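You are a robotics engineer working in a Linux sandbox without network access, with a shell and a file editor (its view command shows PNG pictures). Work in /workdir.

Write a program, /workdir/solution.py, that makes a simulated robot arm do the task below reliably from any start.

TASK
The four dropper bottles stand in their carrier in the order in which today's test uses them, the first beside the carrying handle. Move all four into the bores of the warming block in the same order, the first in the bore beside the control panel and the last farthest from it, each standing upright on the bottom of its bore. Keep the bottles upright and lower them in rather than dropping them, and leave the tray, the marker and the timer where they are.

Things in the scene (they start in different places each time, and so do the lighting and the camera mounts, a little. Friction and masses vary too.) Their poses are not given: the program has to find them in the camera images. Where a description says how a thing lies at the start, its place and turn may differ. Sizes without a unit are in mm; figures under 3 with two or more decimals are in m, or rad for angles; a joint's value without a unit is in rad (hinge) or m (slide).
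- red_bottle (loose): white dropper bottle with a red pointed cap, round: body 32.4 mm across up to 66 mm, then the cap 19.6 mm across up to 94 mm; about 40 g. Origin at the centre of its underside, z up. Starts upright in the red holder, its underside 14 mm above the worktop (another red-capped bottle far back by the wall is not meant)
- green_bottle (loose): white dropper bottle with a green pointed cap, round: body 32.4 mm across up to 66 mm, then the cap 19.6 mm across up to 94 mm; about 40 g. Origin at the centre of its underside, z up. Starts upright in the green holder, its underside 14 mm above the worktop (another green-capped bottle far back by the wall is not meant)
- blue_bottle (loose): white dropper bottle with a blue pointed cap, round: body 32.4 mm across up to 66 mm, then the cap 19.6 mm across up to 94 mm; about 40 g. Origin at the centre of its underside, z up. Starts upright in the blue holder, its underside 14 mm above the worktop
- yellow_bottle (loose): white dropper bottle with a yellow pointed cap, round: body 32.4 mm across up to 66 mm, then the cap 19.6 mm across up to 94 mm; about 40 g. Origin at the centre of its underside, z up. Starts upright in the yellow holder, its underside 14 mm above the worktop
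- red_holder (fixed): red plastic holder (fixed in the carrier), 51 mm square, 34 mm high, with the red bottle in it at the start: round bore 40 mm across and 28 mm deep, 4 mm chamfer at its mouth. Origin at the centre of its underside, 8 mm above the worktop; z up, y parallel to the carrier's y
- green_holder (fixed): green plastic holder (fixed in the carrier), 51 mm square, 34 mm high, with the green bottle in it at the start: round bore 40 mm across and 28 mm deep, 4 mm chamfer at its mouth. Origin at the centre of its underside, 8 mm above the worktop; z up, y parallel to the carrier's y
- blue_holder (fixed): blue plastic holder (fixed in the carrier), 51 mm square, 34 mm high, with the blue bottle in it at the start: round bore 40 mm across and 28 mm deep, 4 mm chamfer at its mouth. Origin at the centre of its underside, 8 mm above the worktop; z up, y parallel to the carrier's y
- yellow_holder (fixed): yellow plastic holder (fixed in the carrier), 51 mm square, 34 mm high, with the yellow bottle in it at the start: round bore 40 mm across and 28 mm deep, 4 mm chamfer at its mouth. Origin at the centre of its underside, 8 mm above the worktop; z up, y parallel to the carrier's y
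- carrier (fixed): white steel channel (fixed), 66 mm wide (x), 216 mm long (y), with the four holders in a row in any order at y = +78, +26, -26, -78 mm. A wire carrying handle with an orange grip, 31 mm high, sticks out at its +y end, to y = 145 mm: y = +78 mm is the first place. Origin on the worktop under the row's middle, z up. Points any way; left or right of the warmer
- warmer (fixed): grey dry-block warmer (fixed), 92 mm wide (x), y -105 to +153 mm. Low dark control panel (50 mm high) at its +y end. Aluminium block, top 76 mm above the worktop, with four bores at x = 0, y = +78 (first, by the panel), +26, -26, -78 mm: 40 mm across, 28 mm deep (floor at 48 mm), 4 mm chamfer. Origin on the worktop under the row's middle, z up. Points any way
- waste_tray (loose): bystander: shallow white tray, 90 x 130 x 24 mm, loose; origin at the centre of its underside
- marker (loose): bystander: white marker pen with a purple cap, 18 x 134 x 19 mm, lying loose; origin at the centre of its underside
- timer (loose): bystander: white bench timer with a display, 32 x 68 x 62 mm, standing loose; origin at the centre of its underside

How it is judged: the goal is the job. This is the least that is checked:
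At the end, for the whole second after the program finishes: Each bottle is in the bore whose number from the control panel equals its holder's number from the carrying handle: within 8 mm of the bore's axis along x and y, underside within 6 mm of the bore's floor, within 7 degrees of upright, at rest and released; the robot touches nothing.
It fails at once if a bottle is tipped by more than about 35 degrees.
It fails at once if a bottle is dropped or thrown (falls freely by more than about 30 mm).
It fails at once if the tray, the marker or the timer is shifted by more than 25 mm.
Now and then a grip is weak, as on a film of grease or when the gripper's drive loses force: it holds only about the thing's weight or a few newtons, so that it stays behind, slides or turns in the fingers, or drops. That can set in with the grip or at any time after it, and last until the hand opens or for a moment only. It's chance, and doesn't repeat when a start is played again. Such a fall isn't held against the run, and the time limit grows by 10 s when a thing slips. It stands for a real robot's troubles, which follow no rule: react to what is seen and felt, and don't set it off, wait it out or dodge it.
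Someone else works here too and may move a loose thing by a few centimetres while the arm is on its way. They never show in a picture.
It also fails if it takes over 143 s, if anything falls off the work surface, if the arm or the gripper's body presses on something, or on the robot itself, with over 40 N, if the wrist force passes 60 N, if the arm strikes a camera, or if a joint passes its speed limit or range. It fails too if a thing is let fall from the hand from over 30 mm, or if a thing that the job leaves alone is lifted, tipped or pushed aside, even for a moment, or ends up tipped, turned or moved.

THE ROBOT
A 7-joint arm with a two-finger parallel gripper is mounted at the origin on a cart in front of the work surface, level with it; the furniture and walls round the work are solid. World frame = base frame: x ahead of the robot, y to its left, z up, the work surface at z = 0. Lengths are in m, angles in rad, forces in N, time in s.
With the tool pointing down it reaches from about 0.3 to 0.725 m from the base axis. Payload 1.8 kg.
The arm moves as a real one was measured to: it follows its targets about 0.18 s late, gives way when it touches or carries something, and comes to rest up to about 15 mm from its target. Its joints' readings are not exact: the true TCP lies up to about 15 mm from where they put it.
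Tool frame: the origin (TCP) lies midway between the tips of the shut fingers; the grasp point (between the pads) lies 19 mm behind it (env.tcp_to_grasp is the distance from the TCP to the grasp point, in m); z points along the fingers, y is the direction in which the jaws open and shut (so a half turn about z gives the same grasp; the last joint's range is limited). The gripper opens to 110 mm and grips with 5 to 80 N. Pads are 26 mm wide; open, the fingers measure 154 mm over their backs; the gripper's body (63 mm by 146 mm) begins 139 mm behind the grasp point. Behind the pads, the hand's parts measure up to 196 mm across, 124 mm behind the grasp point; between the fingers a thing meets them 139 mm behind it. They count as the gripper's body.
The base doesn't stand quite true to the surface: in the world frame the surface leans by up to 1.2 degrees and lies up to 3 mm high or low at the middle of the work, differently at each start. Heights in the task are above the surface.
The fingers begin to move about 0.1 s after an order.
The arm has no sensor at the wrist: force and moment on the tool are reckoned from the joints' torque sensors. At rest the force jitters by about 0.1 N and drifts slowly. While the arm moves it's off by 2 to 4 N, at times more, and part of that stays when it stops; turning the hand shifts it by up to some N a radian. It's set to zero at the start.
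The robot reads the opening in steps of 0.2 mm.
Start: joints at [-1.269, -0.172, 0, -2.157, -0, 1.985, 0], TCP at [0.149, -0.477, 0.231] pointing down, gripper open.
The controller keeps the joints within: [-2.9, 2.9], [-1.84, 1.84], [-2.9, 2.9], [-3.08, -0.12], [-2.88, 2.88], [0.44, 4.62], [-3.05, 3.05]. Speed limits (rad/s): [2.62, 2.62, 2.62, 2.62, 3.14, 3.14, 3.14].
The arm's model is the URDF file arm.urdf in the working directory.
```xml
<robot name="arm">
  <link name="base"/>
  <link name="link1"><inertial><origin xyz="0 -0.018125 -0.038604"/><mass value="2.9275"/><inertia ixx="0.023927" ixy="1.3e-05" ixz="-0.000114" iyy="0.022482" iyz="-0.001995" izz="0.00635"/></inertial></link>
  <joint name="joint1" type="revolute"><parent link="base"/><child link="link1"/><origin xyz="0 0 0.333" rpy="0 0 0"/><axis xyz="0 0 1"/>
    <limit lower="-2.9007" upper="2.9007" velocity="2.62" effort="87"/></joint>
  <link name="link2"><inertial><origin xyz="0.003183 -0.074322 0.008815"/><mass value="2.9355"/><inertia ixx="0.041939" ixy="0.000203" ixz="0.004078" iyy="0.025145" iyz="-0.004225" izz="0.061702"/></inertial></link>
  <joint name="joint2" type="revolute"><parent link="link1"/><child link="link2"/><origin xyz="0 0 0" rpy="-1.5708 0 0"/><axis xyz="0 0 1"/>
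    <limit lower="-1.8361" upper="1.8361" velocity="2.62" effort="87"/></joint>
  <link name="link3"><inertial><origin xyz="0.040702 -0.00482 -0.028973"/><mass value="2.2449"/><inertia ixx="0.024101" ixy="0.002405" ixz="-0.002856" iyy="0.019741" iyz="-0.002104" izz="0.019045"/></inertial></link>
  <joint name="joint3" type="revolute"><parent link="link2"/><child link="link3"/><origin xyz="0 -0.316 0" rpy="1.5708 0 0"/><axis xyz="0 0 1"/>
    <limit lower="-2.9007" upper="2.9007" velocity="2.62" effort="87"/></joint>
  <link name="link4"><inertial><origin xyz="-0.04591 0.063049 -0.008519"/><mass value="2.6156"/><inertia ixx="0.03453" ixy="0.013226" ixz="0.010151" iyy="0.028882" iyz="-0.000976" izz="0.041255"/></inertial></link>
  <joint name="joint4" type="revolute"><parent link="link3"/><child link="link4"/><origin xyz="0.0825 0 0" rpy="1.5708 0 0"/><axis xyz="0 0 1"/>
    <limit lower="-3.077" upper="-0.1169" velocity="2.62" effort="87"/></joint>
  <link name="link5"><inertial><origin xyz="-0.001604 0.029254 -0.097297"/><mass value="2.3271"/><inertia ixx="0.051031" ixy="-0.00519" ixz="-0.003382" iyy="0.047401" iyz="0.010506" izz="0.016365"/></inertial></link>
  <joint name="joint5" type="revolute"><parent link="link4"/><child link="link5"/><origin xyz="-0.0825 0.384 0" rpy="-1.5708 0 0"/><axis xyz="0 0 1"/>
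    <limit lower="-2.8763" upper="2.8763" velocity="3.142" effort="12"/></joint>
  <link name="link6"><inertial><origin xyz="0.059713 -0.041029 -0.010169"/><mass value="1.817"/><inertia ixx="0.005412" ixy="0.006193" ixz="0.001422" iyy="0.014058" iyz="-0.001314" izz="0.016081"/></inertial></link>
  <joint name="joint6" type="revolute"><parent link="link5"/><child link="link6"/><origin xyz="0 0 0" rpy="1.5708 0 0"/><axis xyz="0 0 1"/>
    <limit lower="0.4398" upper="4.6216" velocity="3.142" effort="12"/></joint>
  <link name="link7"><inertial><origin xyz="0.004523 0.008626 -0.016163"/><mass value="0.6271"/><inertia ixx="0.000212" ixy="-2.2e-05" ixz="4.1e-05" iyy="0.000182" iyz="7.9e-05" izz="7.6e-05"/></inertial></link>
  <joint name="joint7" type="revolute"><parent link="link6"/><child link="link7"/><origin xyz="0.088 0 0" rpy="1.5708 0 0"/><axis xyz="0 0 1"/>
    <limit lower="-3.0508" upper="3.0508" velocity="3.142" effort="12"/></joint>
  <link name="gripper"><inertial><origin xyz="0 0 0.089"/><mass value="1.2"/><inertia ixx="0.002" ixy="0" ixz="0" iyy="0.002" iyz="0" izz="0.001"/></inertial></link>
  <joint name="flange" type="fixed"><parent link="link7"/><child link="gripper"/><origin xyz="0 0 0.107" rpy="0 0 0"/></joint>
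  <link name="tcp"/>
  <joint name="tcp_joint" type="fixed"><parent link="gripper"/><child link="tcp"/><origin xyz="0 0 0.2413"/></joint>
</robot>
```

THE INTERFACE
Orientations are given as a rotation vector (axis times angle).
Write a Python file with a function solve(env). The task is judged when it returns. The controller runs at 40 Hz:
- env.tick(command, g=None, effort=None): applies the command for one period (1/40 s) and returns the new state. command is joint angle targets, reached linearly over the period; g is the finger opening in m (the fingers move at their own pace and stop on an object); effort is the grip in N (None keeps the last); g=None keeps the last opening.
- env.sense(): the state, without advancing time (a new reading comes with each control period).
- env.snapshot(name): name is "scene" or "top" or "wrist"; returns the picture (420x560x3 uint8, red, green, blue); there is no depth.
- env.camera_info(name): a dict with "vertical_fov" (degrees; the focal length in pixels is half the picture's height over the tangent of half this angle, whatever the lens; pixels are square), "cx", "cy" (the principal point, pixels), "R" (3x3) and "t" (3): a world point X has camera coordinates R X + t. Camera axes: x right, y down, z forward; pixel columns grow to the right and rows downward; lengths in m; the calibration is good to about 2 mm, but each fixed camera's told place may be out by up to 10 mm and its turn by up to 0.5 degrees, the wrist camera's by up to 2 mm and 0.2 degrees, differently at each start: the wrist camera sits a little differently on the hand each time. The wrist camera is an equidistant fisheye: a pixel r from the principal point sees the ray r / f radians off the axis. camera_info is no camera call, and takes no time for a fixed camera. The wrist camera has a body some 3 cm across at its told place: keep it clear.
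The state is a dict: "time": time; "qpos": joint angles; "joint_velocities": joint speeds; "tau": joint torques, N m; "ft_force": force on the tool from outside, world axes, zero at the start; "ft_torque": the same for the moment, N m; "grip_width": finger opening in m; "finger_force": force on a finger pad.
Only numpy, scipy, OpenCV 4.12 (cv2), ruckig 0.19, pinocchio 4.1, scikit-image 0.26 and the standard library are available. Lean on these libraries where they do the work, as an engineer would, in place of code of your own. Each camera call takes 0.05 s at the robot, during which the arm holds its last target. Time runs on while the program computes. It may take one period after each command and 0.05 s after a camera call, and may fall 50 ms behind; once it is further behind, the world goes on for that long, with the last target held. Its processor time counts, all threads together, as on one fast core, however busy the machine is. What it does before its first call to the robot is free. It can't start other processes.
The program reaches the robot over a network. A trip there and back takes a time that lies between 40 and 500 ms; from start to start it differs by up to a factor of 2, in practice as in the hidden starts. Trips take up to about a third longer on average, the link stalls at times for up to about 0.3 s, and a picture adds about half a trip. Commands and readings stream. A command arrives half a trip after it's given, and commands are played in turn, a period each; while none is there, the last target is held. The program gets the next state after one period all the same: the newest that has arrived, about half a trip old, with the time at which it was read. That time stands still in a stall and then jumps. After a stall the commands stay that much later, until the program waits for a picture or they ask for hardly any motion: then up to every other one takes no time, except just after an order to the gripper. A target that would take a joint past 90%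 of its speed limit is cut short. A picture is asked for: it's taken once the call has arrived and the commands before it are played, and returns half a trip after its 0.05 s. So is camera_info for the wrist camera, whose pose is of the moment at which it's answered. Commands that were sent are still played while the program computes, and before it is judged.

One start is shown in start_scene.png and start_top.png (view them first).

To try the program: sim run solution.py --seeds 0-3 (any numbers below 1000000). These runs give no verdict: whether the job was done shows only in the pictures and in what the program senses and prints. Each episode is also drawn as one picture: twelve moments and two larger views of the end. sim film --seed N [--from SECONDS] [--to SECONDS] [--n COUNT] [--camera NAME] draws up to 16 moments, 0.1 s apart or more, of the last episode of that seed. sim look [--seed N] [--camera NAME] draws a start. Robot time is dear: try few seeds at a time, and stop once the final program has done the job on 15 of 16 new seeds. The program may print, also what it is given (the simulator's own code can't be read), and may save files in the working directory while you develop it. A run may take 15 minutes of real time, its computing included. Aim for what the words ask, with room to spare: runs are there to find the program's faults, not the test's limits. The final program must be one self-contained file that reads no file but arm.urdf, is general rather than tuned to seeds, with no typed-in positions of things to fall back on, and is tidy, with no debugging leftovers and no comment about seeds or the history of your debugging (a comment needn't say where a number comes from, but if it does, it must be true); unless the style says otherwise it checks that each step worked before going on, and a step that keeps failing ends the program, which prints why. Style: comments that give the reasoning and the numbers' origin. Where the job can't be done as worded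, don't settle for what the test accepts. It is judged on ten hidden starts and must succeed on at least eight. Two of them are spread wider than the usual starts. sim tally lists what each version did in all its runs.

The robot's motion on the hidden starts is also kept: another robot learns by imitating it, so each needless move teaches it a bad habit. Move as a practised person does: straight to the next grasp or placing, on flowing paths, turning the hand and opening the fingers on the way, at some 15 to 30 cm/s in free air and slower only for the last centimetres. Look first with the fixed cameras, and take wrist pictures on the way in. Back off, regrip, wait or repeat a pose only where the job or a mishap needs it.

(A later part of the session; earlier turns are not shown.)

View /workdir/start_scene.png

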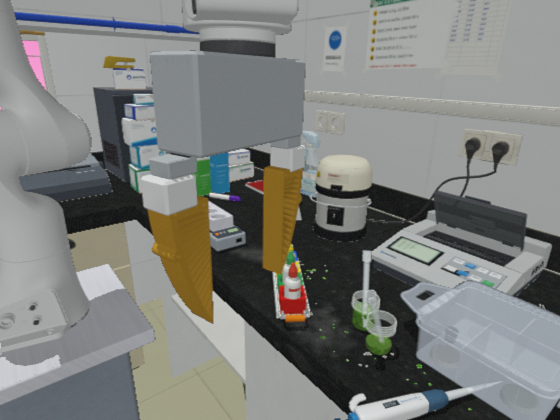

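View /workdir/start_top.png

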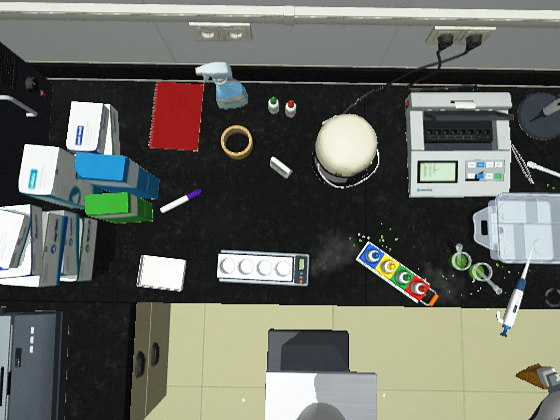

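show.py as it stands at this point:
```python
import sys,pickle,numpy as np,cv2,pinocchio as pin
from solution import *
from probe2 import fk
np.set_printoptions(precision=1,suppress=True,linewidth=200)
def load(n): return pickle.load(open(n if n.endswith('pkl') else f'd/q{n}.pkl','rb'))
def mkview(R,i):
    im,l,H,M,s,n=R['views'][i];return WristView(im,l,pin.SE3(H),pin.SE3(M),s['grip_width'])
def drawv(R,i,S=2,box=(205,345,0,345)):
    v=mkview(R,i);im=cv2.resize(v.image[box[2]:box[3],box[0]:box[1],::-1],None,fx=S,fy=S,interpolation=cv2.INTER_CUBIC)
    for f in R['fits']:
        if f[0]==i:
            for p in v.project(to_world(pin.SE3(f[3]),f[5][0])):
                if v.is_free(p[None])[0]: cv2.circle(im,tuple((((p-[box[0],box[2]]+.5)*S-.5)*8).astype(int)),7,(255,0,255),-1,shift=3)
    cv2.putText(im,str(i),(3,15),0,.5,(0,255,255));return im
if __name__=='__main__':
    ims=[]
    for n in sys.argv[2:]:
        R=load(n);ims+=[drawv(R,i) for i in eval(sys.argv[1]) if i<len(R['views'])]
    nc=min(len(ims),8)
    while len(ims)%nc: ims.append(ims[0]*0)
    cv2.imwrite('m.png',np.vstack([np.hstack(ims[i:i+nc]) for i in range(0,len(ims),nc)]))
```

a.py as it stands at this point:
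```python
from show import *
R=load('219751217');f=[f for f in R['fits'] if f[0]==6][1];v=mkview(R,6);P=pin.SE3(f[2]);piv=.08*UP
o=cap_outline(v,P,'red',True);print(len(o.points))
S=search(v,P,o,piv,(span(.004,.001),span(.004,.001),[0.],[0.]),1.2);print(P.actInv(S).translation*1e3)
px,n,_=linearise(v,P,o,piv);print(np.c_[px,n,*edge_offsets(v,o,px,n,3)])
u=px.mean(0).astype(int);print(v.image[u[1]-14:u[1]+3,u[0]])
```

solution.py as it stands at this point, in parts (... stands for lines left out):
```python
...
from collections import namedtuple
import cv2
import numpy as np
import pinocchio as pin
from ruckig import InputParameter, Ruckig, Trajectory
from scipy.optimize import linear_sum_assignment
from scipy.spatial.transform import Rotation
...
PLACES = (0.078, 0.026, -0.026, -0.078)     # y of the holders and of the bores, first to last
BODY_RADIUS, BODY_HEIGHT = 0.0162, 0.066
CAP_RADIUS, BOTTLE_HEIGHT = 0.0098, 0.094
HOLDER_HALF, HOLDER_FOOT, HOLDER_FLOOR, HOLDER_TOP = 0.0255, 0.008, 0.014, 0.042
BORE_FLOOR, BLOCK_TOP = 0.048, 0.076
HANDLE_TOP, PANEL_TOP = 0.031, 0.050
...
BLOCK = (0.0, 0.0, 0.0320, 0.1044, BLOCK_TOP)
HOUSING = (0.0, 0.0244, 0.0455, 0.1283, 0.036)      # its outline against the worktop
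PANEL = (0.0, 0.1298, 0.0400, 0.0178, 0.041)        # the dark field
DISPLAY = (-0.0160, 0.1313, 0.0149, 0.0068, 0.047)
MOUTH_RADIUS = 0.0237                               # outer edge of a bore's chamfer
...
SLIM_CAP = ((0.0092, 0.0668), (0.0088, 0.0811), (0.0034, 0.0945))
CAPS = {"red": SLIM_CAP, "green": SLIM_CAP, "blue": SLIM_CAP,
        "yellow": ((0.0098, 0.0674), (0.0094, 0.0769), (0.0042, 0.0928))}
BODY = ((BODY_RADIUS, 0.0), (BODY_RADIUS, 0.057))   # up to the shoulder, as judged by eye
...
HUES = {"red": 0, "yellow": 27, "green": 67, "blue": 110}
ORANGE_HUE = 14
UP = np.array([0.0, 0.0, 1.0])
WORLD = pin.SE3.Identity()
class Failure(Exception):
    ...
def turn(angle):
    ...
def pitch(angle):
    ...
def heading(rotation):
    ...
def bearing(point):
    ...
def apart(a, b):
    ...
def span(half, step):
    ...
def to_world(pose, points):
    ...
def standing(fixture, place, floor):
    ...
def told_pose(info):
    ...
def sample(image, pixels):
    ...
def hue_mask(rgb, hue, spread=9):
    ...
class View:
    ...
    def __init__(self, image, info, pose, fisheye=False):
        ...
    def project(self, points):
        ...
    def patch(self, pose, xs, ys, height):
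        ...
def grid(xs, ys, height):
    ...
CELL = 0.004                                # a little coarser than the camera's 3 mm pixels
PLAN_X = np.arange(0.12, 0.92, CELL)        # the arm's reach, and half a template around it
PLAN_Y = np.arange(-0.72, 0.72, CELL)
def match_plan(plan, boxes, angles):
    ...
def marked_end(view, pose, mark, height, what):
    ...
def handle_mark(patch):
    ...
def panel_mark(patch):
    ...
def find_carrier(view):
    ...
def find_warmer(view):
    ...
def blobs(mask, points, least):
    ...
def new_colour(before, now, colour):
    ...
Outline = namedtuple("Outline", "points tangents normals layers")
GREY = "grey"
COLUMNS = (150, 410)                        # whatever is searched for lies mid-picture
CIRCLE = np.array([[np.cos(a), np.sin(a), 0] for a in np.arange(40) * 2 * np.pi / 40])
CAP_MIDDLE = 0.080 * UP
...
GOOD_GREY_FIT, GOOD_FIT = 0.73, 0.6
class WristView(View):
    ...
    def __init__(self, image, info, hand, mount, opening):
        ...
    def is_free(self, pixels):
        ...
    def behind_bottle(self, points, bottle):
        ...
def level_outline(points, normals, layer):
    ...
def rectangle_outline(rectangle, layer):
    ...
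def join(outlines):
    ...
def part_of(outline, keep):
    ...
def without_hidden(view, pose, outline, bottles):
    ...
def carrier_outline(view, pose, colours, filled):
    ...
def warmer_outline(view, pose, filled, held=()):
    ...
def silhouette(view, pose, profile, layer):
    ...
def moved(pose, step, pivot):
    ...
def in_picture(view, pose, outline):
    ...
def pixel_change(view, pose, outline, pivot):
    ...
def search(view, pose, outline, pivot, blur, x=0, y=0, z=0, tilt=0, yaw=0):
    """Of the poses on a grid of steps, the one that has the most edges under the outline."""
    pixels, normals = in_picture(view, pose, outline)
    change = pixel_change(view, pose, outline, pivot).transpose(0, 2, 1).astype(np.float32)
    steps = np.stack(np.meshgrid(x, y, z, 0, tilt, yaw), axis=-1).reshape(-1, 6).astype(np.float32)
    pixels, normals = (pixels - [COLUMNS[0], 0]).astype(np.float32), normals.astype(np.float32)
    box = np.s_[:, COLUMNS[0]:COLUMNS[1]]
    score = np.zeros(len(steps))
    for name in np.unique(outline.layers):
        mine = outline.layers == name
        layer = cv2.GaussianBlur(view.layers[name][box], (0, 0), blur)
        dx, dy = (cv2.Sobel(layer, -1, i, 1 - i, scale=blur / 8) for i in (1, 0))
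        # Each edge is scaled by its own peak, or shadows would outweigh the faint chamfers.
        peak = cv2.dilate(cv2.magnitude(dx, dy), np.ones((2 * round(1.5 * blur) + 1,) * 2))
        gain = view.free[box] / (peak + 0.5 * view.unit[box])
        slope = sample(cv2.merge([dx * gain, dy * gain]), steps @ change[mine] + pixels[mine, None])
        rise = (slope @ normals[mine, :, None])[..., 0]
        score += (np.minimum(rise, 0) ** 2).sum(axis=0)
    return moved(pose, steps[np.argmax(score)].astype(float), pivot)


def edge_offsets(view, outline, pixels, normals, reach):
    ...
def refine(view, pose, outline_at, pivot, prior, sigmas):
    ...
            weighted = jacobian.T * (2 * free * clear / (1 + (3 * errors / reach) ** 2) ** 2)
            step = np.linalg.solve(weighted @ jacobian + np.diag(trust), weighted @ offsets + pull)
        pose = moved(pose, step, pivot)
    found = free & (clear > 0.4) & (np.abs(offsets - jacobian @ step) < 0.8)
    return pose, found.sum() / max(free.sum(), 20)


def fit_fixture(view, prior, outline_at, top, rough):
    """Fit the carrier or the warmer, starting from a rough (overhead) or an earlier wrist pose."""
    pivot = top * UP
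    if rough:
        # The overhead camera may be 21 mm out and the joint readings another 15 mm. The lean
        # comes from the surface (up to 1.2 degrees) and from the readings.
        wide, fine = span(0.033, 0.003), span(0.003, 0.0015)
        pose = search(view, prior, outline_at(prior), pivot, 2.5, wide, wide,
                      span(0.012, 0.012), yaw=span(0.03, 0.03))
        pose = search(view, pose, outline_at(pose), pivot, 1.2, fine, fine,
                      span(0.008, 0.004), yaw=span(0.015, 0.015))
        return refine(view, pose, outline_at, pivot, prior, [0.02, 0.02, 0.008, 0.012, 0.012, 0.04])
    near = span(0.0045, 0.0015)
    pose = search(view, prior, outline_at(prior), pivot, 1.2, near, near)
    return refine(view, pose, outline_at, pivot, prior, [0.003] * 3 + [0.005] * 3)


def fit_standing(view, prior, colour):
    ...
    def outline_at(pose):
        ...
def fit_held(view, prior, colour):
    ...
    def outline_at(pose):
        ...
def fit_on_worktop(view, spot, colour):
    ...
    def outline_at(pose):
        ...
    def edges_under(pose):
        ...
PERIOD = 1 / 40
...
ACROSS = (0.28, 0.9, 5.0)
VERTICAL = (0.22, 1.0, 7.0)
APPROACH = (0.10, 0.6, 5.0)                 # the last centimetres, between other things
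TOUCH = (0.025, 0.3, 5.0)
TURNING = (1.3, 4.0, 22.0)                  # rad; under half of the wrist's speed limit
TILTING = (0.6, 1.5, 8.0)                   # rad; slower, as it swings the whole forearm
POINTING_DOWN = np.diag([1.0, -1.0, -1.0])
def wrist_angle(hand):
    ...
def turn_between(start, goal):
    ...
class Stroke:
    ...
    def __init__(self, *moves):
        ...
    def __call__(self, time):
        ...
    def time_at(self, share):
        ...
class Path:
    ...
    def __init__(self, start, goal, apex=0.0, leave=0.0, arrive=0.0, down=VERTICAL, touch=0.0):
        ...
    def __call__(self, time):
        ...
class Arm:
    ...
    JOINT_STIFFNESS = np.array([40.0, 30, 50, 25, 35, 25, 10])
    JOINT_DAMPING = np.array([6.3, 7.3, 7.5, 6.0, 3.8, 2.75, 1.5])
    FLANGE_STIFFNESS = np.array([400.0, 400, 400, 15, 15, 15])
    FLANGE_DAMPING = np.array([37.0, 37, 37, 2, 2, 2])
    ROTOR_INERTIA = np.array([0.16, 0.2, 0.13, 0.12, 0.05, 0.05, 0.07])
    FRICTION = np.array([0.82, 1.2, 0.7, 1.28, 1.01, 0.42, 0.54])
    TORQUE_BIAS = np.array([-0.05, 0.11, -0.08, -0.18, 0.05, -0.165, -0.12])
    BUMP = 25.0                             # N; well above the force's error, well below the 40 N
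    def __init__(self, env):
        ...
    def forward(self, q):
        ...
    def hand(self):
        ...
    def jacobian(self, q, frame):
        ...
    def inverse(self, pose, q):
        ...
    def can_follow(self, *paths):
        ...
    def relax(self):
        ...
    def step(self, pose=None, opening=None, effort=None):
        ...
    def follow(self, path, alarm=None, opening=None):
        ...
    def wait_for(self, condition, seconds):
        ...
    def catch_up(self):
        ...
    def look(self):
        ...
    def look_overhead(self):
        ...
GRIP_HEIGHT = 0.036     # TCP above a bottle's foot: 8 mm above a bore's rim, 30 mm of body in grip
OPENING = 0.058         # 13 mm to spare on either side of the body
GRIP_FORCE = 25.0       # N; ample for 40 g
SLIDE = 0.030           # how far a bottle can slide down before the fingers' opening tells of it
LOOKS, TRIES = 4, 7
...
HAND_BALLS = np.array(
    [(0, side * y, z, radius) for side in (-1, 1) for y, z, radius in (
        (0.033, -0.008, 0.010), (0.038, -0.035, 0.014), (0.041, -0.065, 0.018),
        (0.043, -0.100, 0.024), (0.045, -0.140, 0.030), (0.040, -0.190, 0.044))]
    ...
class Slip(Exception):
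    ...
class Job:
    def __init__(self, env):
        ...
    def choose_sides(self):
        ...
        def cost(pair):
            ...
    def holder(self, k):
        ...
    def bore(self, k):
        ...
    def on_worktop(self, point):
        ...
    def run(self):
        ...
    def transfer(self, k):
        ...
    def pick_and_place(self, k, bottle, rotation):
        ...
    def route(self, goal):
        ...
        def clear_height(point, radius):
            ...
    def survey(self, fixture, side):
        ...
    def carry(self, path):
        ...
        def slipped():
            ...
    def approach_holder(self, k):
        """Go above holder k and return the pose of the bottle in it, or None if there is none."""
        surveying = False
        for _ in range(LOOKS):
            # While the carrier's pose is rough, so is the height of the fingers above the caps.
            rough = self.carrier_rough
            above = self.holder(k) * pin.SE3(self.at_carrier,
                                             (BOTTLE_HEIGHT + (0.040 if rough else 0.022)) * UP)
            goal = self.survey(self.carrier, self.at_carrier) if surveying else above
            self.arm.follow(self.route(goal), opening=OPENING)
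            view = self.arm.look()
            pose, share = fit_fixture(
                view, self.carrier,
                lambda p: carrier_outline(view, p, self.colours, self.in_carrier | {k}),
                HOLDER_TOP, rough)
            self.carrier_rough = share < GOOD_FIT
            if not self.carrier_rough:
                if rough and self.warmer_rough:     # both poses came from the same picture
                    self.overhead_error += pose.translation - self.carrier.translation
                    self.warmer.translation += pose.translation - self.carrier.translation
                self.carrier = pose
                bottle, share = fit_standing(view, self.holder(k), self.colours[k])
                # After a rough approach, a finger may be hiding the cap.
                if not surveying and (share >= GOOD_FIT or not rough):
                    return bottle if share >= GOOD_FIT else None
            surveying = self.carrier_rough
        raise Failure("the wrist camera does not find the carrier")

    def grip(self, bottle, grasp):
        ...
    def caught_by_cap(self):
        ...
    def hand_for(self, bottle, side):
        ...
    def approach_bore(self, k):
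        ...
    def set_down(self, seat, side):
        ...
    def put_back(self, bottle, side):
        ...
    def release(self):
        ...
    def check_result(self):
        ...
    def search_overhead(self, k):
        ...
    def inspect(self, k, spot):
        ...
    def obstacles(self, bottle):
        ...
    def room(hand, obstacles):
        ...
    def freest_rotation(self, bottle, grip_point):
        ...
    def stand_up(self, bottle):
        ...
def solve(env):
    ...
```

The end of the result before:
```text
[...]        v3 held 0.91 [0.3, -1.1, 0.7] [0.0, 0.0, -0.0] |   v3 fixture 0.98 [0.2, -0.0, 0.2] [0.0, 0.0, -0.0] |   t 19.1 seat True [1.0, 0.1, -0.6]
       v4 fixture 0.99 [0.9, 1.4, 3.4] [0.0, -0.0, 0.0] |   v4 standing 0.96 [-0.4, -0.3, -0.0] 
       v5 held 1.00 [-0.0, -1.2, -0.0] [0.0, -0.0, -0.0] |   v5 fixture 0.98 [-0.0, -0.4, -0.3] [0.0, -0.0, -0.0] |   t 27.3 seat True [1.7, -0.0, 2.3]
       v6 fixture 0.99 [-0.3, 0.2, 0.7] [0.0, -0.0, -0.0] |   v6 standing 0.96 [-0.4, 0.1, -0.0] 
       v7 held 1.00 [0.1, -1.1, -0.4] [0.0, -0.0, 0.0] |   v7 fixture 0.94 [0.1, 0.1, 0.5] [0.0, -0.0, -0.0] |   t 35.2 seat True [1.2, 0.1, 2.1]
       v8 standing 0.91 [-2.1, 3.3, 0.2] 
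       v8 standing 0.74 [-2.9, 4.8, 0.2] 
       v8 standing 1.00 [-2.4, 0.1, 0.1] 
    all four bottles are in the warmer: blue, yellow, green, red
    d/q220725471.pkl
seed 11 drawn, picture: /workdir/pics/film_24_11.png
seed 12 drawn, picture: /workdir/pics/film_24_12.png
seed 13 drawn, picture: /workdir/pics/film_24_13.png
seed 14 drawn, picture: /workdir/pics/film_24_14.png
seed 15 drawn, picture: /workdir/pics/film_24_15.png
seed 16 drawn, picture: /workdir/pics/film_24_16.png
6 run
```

```bash
cd /workdir; cat > a.py <<'E'
from show import *
import glob
R=load('220725471');R2=load('220728026')
cv2.imwrite('m.png',np.hstack([drawv(R,0,4,(215,325,90,345)),drawv(R,2,4,(215,325,90,345)),drawv(R2,6,4,(215,325,0,255)),drawv(R2,8,4,(215,325,0,255))]))
for n in sorted(glob.glob('d/q*.pkl')):
    R=load(n);L=R['log'];P=np.array([fk(q)[0] for q,s in L]);M=np.array([fk(s['qpos'])[0] for q,s in L]);o=''
    for f in R['fits']:
        if f[1]=='fit_held':
            i=R['views'][f[0]][5];e=i+20+np.argmin(P[i+20:i+62,2]);g=P[i+25];r=g*[1,1,0]/np.hypot(*g[:2]);t=np.cross(UP,r)
            j=i+np.argmax(M[i:,2]<P[e,2]+.033);k=i+np.argmax(M[i:,2]<P[e,2]+.015)
            o+=' r%.2f '%np.hypot(*g[:2])+str(np.array([(M[x]-g)@a for x in (j,k,e) for a in (r,t)])*1e3)
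    V=np.array([s['joint_velocities'] for q,s in L]);i=np.abs(V).max(1).argmax()
    print(o,'vmax',L[i][1]['time'],V[i])
E
python a.py
```

View /workdir/m.png

```text
 r0.63 [-0.8 -0.8 -0.9 -0.6 -0.2 -0.7] r0.60 [-1.  -0.7 -0.9 -0.5  0.2 -0.4] r0.58 [-0.8 -1.2 -0.7 -1.2  0.6 -1.3] r0.56 [-0.9 -1.3 -0.8 -1.1 -0.1 -1.1] vmax 2.2667 [0.4 0.7 0.  0.3 0.  0.4 0.4]
 r0.47 [-0.8  0.1 -0.9  0.1  0.7  0.1] r0.46 [-0.7 -0.4 -0.7 -0.3  0.8 -0.3] r0.45 [-0.4 -0.  -0.3  0.1  1.4  0.1] r0.45 [-0.3 -0.5 -0.2 -0.5  1.5 -0.7] vmax 36.0417 [-0.6 -0.  -0.  -0.  -0.  -0.  -1.8]
 r0.52 [-0.7 -0.2 -0.3 -0.   1.8 -0. ] r0.58 [-0.4  0.1 -0.4  0.2  1.3 -0.1] r0.63 [-0.8  0.3 -0.7  0.3  0.5  0. ] r0.68 [-1.   0.3 -1.   0.3  0.1  0. ] vmax 3.075 [ 0.4  0.8  0.   0.3 -0.   0.5 -0.3]
 r0.59 [-0.9  0.1 -0.9  0.1 -0.1  0.1] r0.55 [-0.8  0.1 -0.8  0.1  0.4 -0. ] r0.50 [-0.7  0.8 -0.7  0.9  1.5  1. ] r0.46 [-0.6 -1.4 -0.6 -1.6  2.5 -1.8] vmax 3.5833 [ 0.3  0.8  0.   0.4 -0.   0.4  0.1]
 r0.51 [-0.3  0.3 -0.4  0.4  2.3  0.4] r0.54 [-0.5  0.3 -0.4  0.3  0.4  0.4] r0.58 [-0.4  0.4 -0.3  0.3  1.4  0.3] r0.61 [-0.5  0.3 -0.4  0.3  1.   0.3] vmax 3.65 [ 0.3  0.8  0.   0.5 -0.   0.3 -0.3]
 r0.57 [ 0.2 -1.3 -0.1 -1.4  1.3 -1.3] r0.52 [0.2 0.5 0.2 0.5 2.1 0.4] r0.47 [ 0.3 -0.8  0.3 -1.   2.  -1.3] r0.42 [ 0.1 -0.5  0.1 -0.6  2.6 -0.6] vmax 23.175 [ 0.6 -0.1  0.  -0.1  0.   0.1  1.8]
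```

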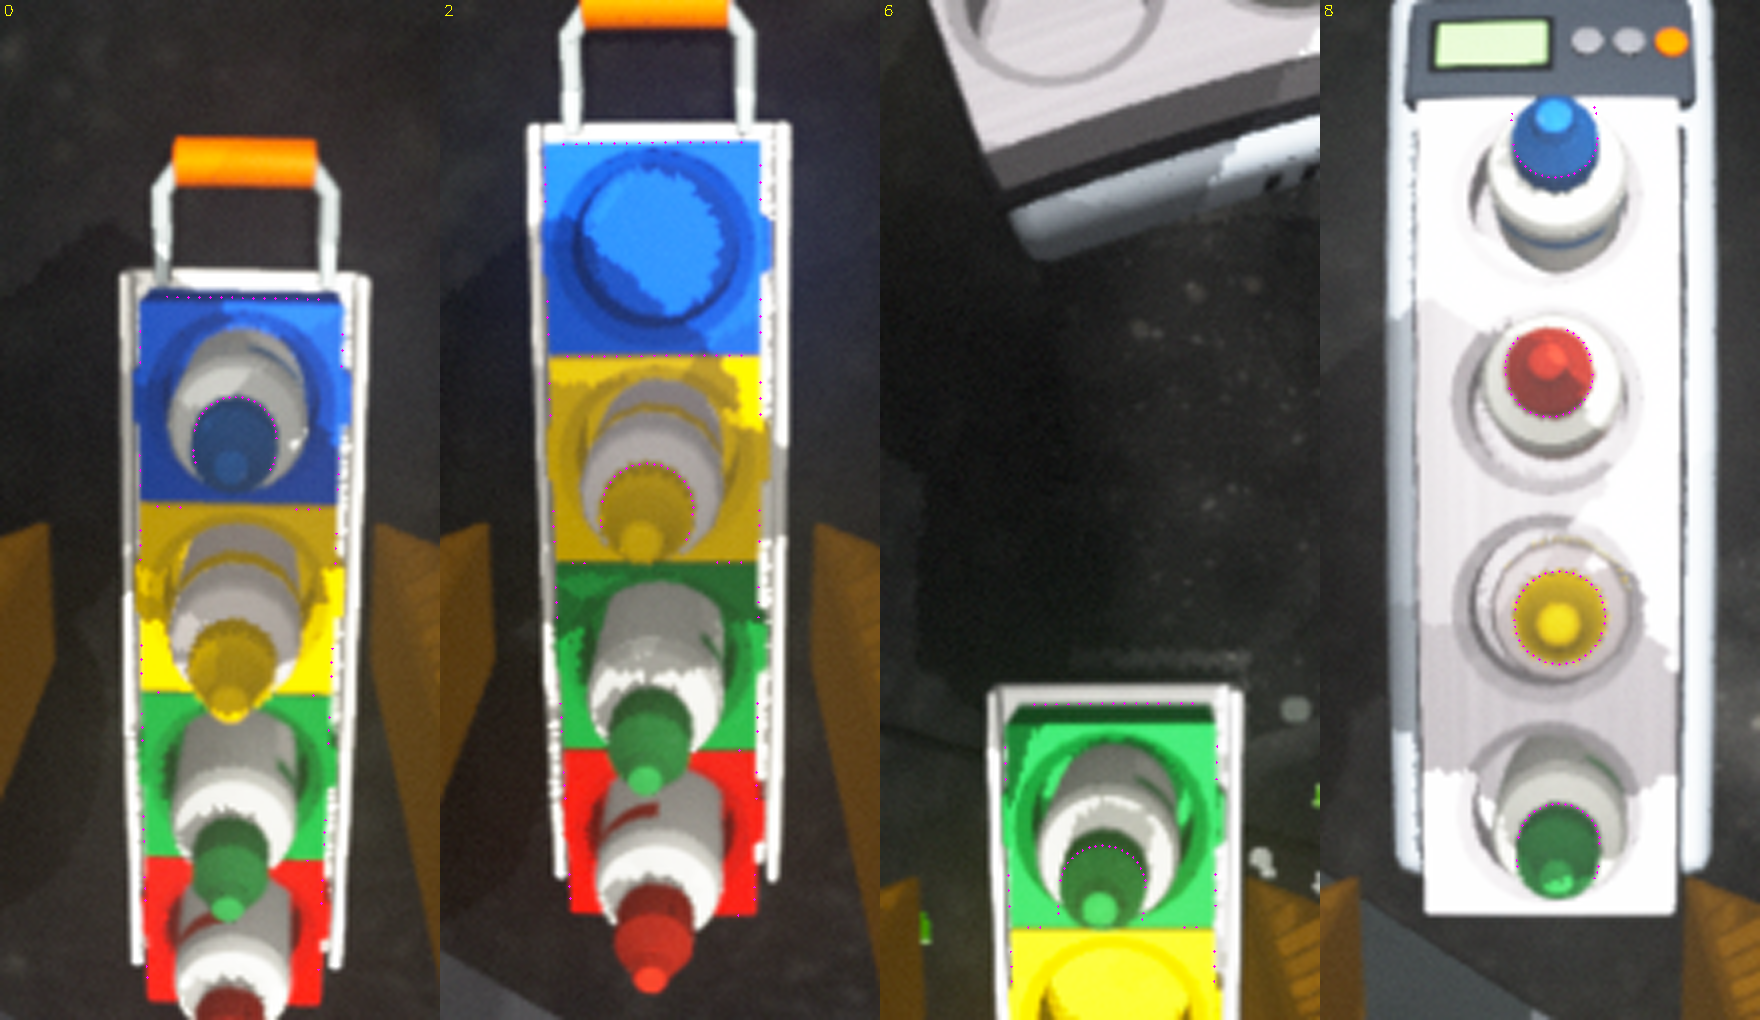

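```bash
cd /workdir; cat > off3.py <<'E'
from show import *
import glob,time
Z=[];C=[];H=[]
for n in sorted(glob.glob('d/[rq]*.pkl')):
    R=load(n);_,im,i,_=R['pics'][0];top=View(im,i,told_pose(i));c,col=find_carrier(top);z=[];k=0;q0=[];cc=[]
    for j in range(len(R['views'])):
        F=[f for f in R['fits'] if f[0]==j and f[1] in('fix','fit_fixture')]
        if not F: continue
        v=mkview(R,j)
        if 'grey' in F[0][5][-1]:
            f=[f for f in R['fits'] if f[0]==j][0];pr=pin.SE3(v.hand.rotation@pitch(np.pi),pin.SE3(f[2]).translation);b,qq=fit_held(v,pr,col[k]);H.append(np.r_[pr.actInv(b).translation*1e3,qq*100]);k+=1;continue
        c,q=fit_fixture(v,c,lambda p:carrier_outline(v,p,col,range(k,4)),HOLDER_TOP,j==0);q0.append(q*100)
        z.append(standing(c,0,0).translation[2]*1e3);P=standing(c,k,.014);b,qq=fit_standing(v,P,col[k]);cc.append(np.abs(P.actInv(b).translation).max()*1e3);C.append(qq)
    print(n,np.array(z)-z[-1],np.array(q0).astype(int),np.array(cc));Z.append(z[0]-z[-1])
H=np.array(H);print(np.mean(Z),np.std(Z),min(C),H[:,3].min(),H[abs(H[:,2])>2])
E
python off3.py; python - <<'E'
s=open('solution.py').read()
a='''        layer = cv2.GaussianBlur(view.layers[name][box], (0, 0), blur)
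'''
b='''        layer = view.layers[name][box]
        if name != GREY:                    # only where a colour ends, not where it is shaded
            layer = np.clip(layer, 0, 3 * cv2.blur(view.unit[box], (15, 15)))
        layer = cv2.GaussianBlur(layer, (0, 0), blur)
'''
open('solution.py','w').write(s.replace(a,b))
E
python off3.py
```

```text
d/q220598208.pkl [-2.  -1.4 -0.2  0. ] [92 94 94 83] [1.4 0.7 0.6 0.7]
d/q220600325.pkl [-5.1 -4.2 -0.3  0. ] [90 95 96 94] [0.3 0.5 0.4 0.4]
d/q220627750.pkl [2.2 1.4 1.2 0.1 0. ] [96 95 96 90 89] [0.9 0.8 1.9 0.6 1. ]
d/q220640501.pkl [-3.6 -3.5 -0.6 -0.9  0. ] [94 96 91 94 82] [1.2 1.  0.8 1.  0.7]
d/q220725471.pkl [-7.1 -4.6 -1.   0. ] [78 96 98 99] [1.2 0.5 0.4 0.4]
d/q220728026.pkl [-1.4 -0.6 -0.8  0. ] [97 89 92 95] [0.2 0.7 1.3 3.7]
d/r219490331.pkl [-2.3 -1.6  0.7  0. ] [100  97  98 100] [0.3 0.4 1.  0.4]
d/r219496364.pkl [-2.  -2.  -2.2  0. ] [92 90 98 98] [0.7 0.5 1.1 0.9]
d/r219497805.pkl [-2.6 -1.4 -0.3  0. ] [87 95 97 97] [0.9 0.6 0.8 0.8]
d/r219730878.pkl [-1.6 -2.7 -0.4  0. ] [85 96 80 94] [1.1 0.3 0.1 0.2]
d/r219739132.pkl [ 2.1  1.9 -0.3  0. ] [89 87 94 91] [1.7 1.7 1.6 1.5]
d/r219743182.pkl [-3.3 -2.8 -0.3  0. ] [93 91 85 96] [0.4 0.3 0.8 0.1]
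d/r219751217.pkl [-5.7 -3.1 -3.1  0. ] [91 95 82 98] [0.7 1.  0.7 0.4]
d/r219855572.pkl [-2.5 -2.1 -1.3  0. ] [92 95 89 93] [0.7 1.  1.  0.7]
d/r219858721.pkl [-3.4 -3.2 -0.6  0. ] [94 97 98 90] [0.1 0.2 0.3 0.1]
d/r219860041.pkl [2.8 2.4 0.4 0. ] [84 99 98 93] [1.2 0.7 1.1 0.5]
d/r219864064.pkl [2.2 0.8 0.8 0. ] [98 94 98 94] [0.9 0.7 0.7 0.7]
-1.9620566130305277 2.7867777649039827 0.8333333333333334 90.9090909090909 [[ -1.5  -1.1   7.7 100. ]
 [ -1.2  -0.    7.1 100. ]
 [ -3.7  -0.1  -6.  100. ]]
d/q220598208.pkl [-1.6 -1.3 -0.3  0. ] [92 94 94 82] [1.3 0.7 0.6 0.7]
d/q220600325.pkl [-5.  -4.2 -0.3  0. ] [90 96 96 94] [0.3 0.5 0.4 0.4]
d/q220627750.pkl [2.2 1.4 1.2 0.1 0. ] [96 95 96 90 89] [0.9 0.8 1.9 0.6 1. ]
d/q220640501.pkl [-3.5 -3.5 -0.7 -0.9  0. ] [93 96 91 94 83] [1.2 1.  0.8 1.  0.7]
d/q220725471.pkl [-3.9 -3.8 -0.9  0. ] [85 96 98 99] [0.6 0.4 0.4 0.4]
d/q220728026.pkl [-1.4 -0.6 -0.8  0. ] [97 92 92 95] [0.2 0.7 1.3 0.7]
d/r219490331.pkl [-2.4 -1.6  0.6  0. ] [100  97  98 100] [0.3 0.4 1.  0.4]
d/r219496364.pkl [-2.  -2.  -2.2  0. ] [92 90 98 98] [0.7 0.5 1.1 0.9]
d/r219497805.pkl [-2.6 -1.4 -0.3  0. ] [87 95 97 97] [0.9 0.6 0.8 0.8]
d/r219730878.pkl [-1.4 -2.7 -0.5  0. ] [84 96 80 94] [1.1 0.4 0.1 0.2]
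d/r219739132.pkl [ 2.1  1.9 -0.4  0. ] [89 88 94 91] [1.7 1.7 1.6 1.5]
d/r219743182.pkl [-3.4 -2.8 -0.3  0. ] [93 91 86 96] [0.4 0.3 0.8 0.1]
d/r219751217.pkl [-5.7 -3.2 -3.2  0. ] [91 94 82 98] [0.7 1.  0.7 0.4]
d/r219855572.pkl [-2.7 -2.3 -2.8  0. ] [90 95 85 94] [0.7 0.9 0.9 0.7]
d/r219858721.pkl [-3.4 -3.2 -0.6  0. ] [94 97 98 90] [0.1 0.2 0.3 0.1]
d/r219860041.pkl [2.8 2.4 0.4 0. ] [84 99 98 93] [1.2 0.7 1.1 0.5]
d/r219864064.pkl [2.2 0.8 0.8 0. ] [98 94 98 94] [0.9 0.7 0.7 0.7]
-1.7447160370743708 2.533531939510568 0.8333333333333334 87.87878787878788 [[ -1.5  -1.1   7.5 100. ]
 [ -1.2  -0.    7.  100. ]
 [ -3.6  -0.1  -6.  100. ]]
```

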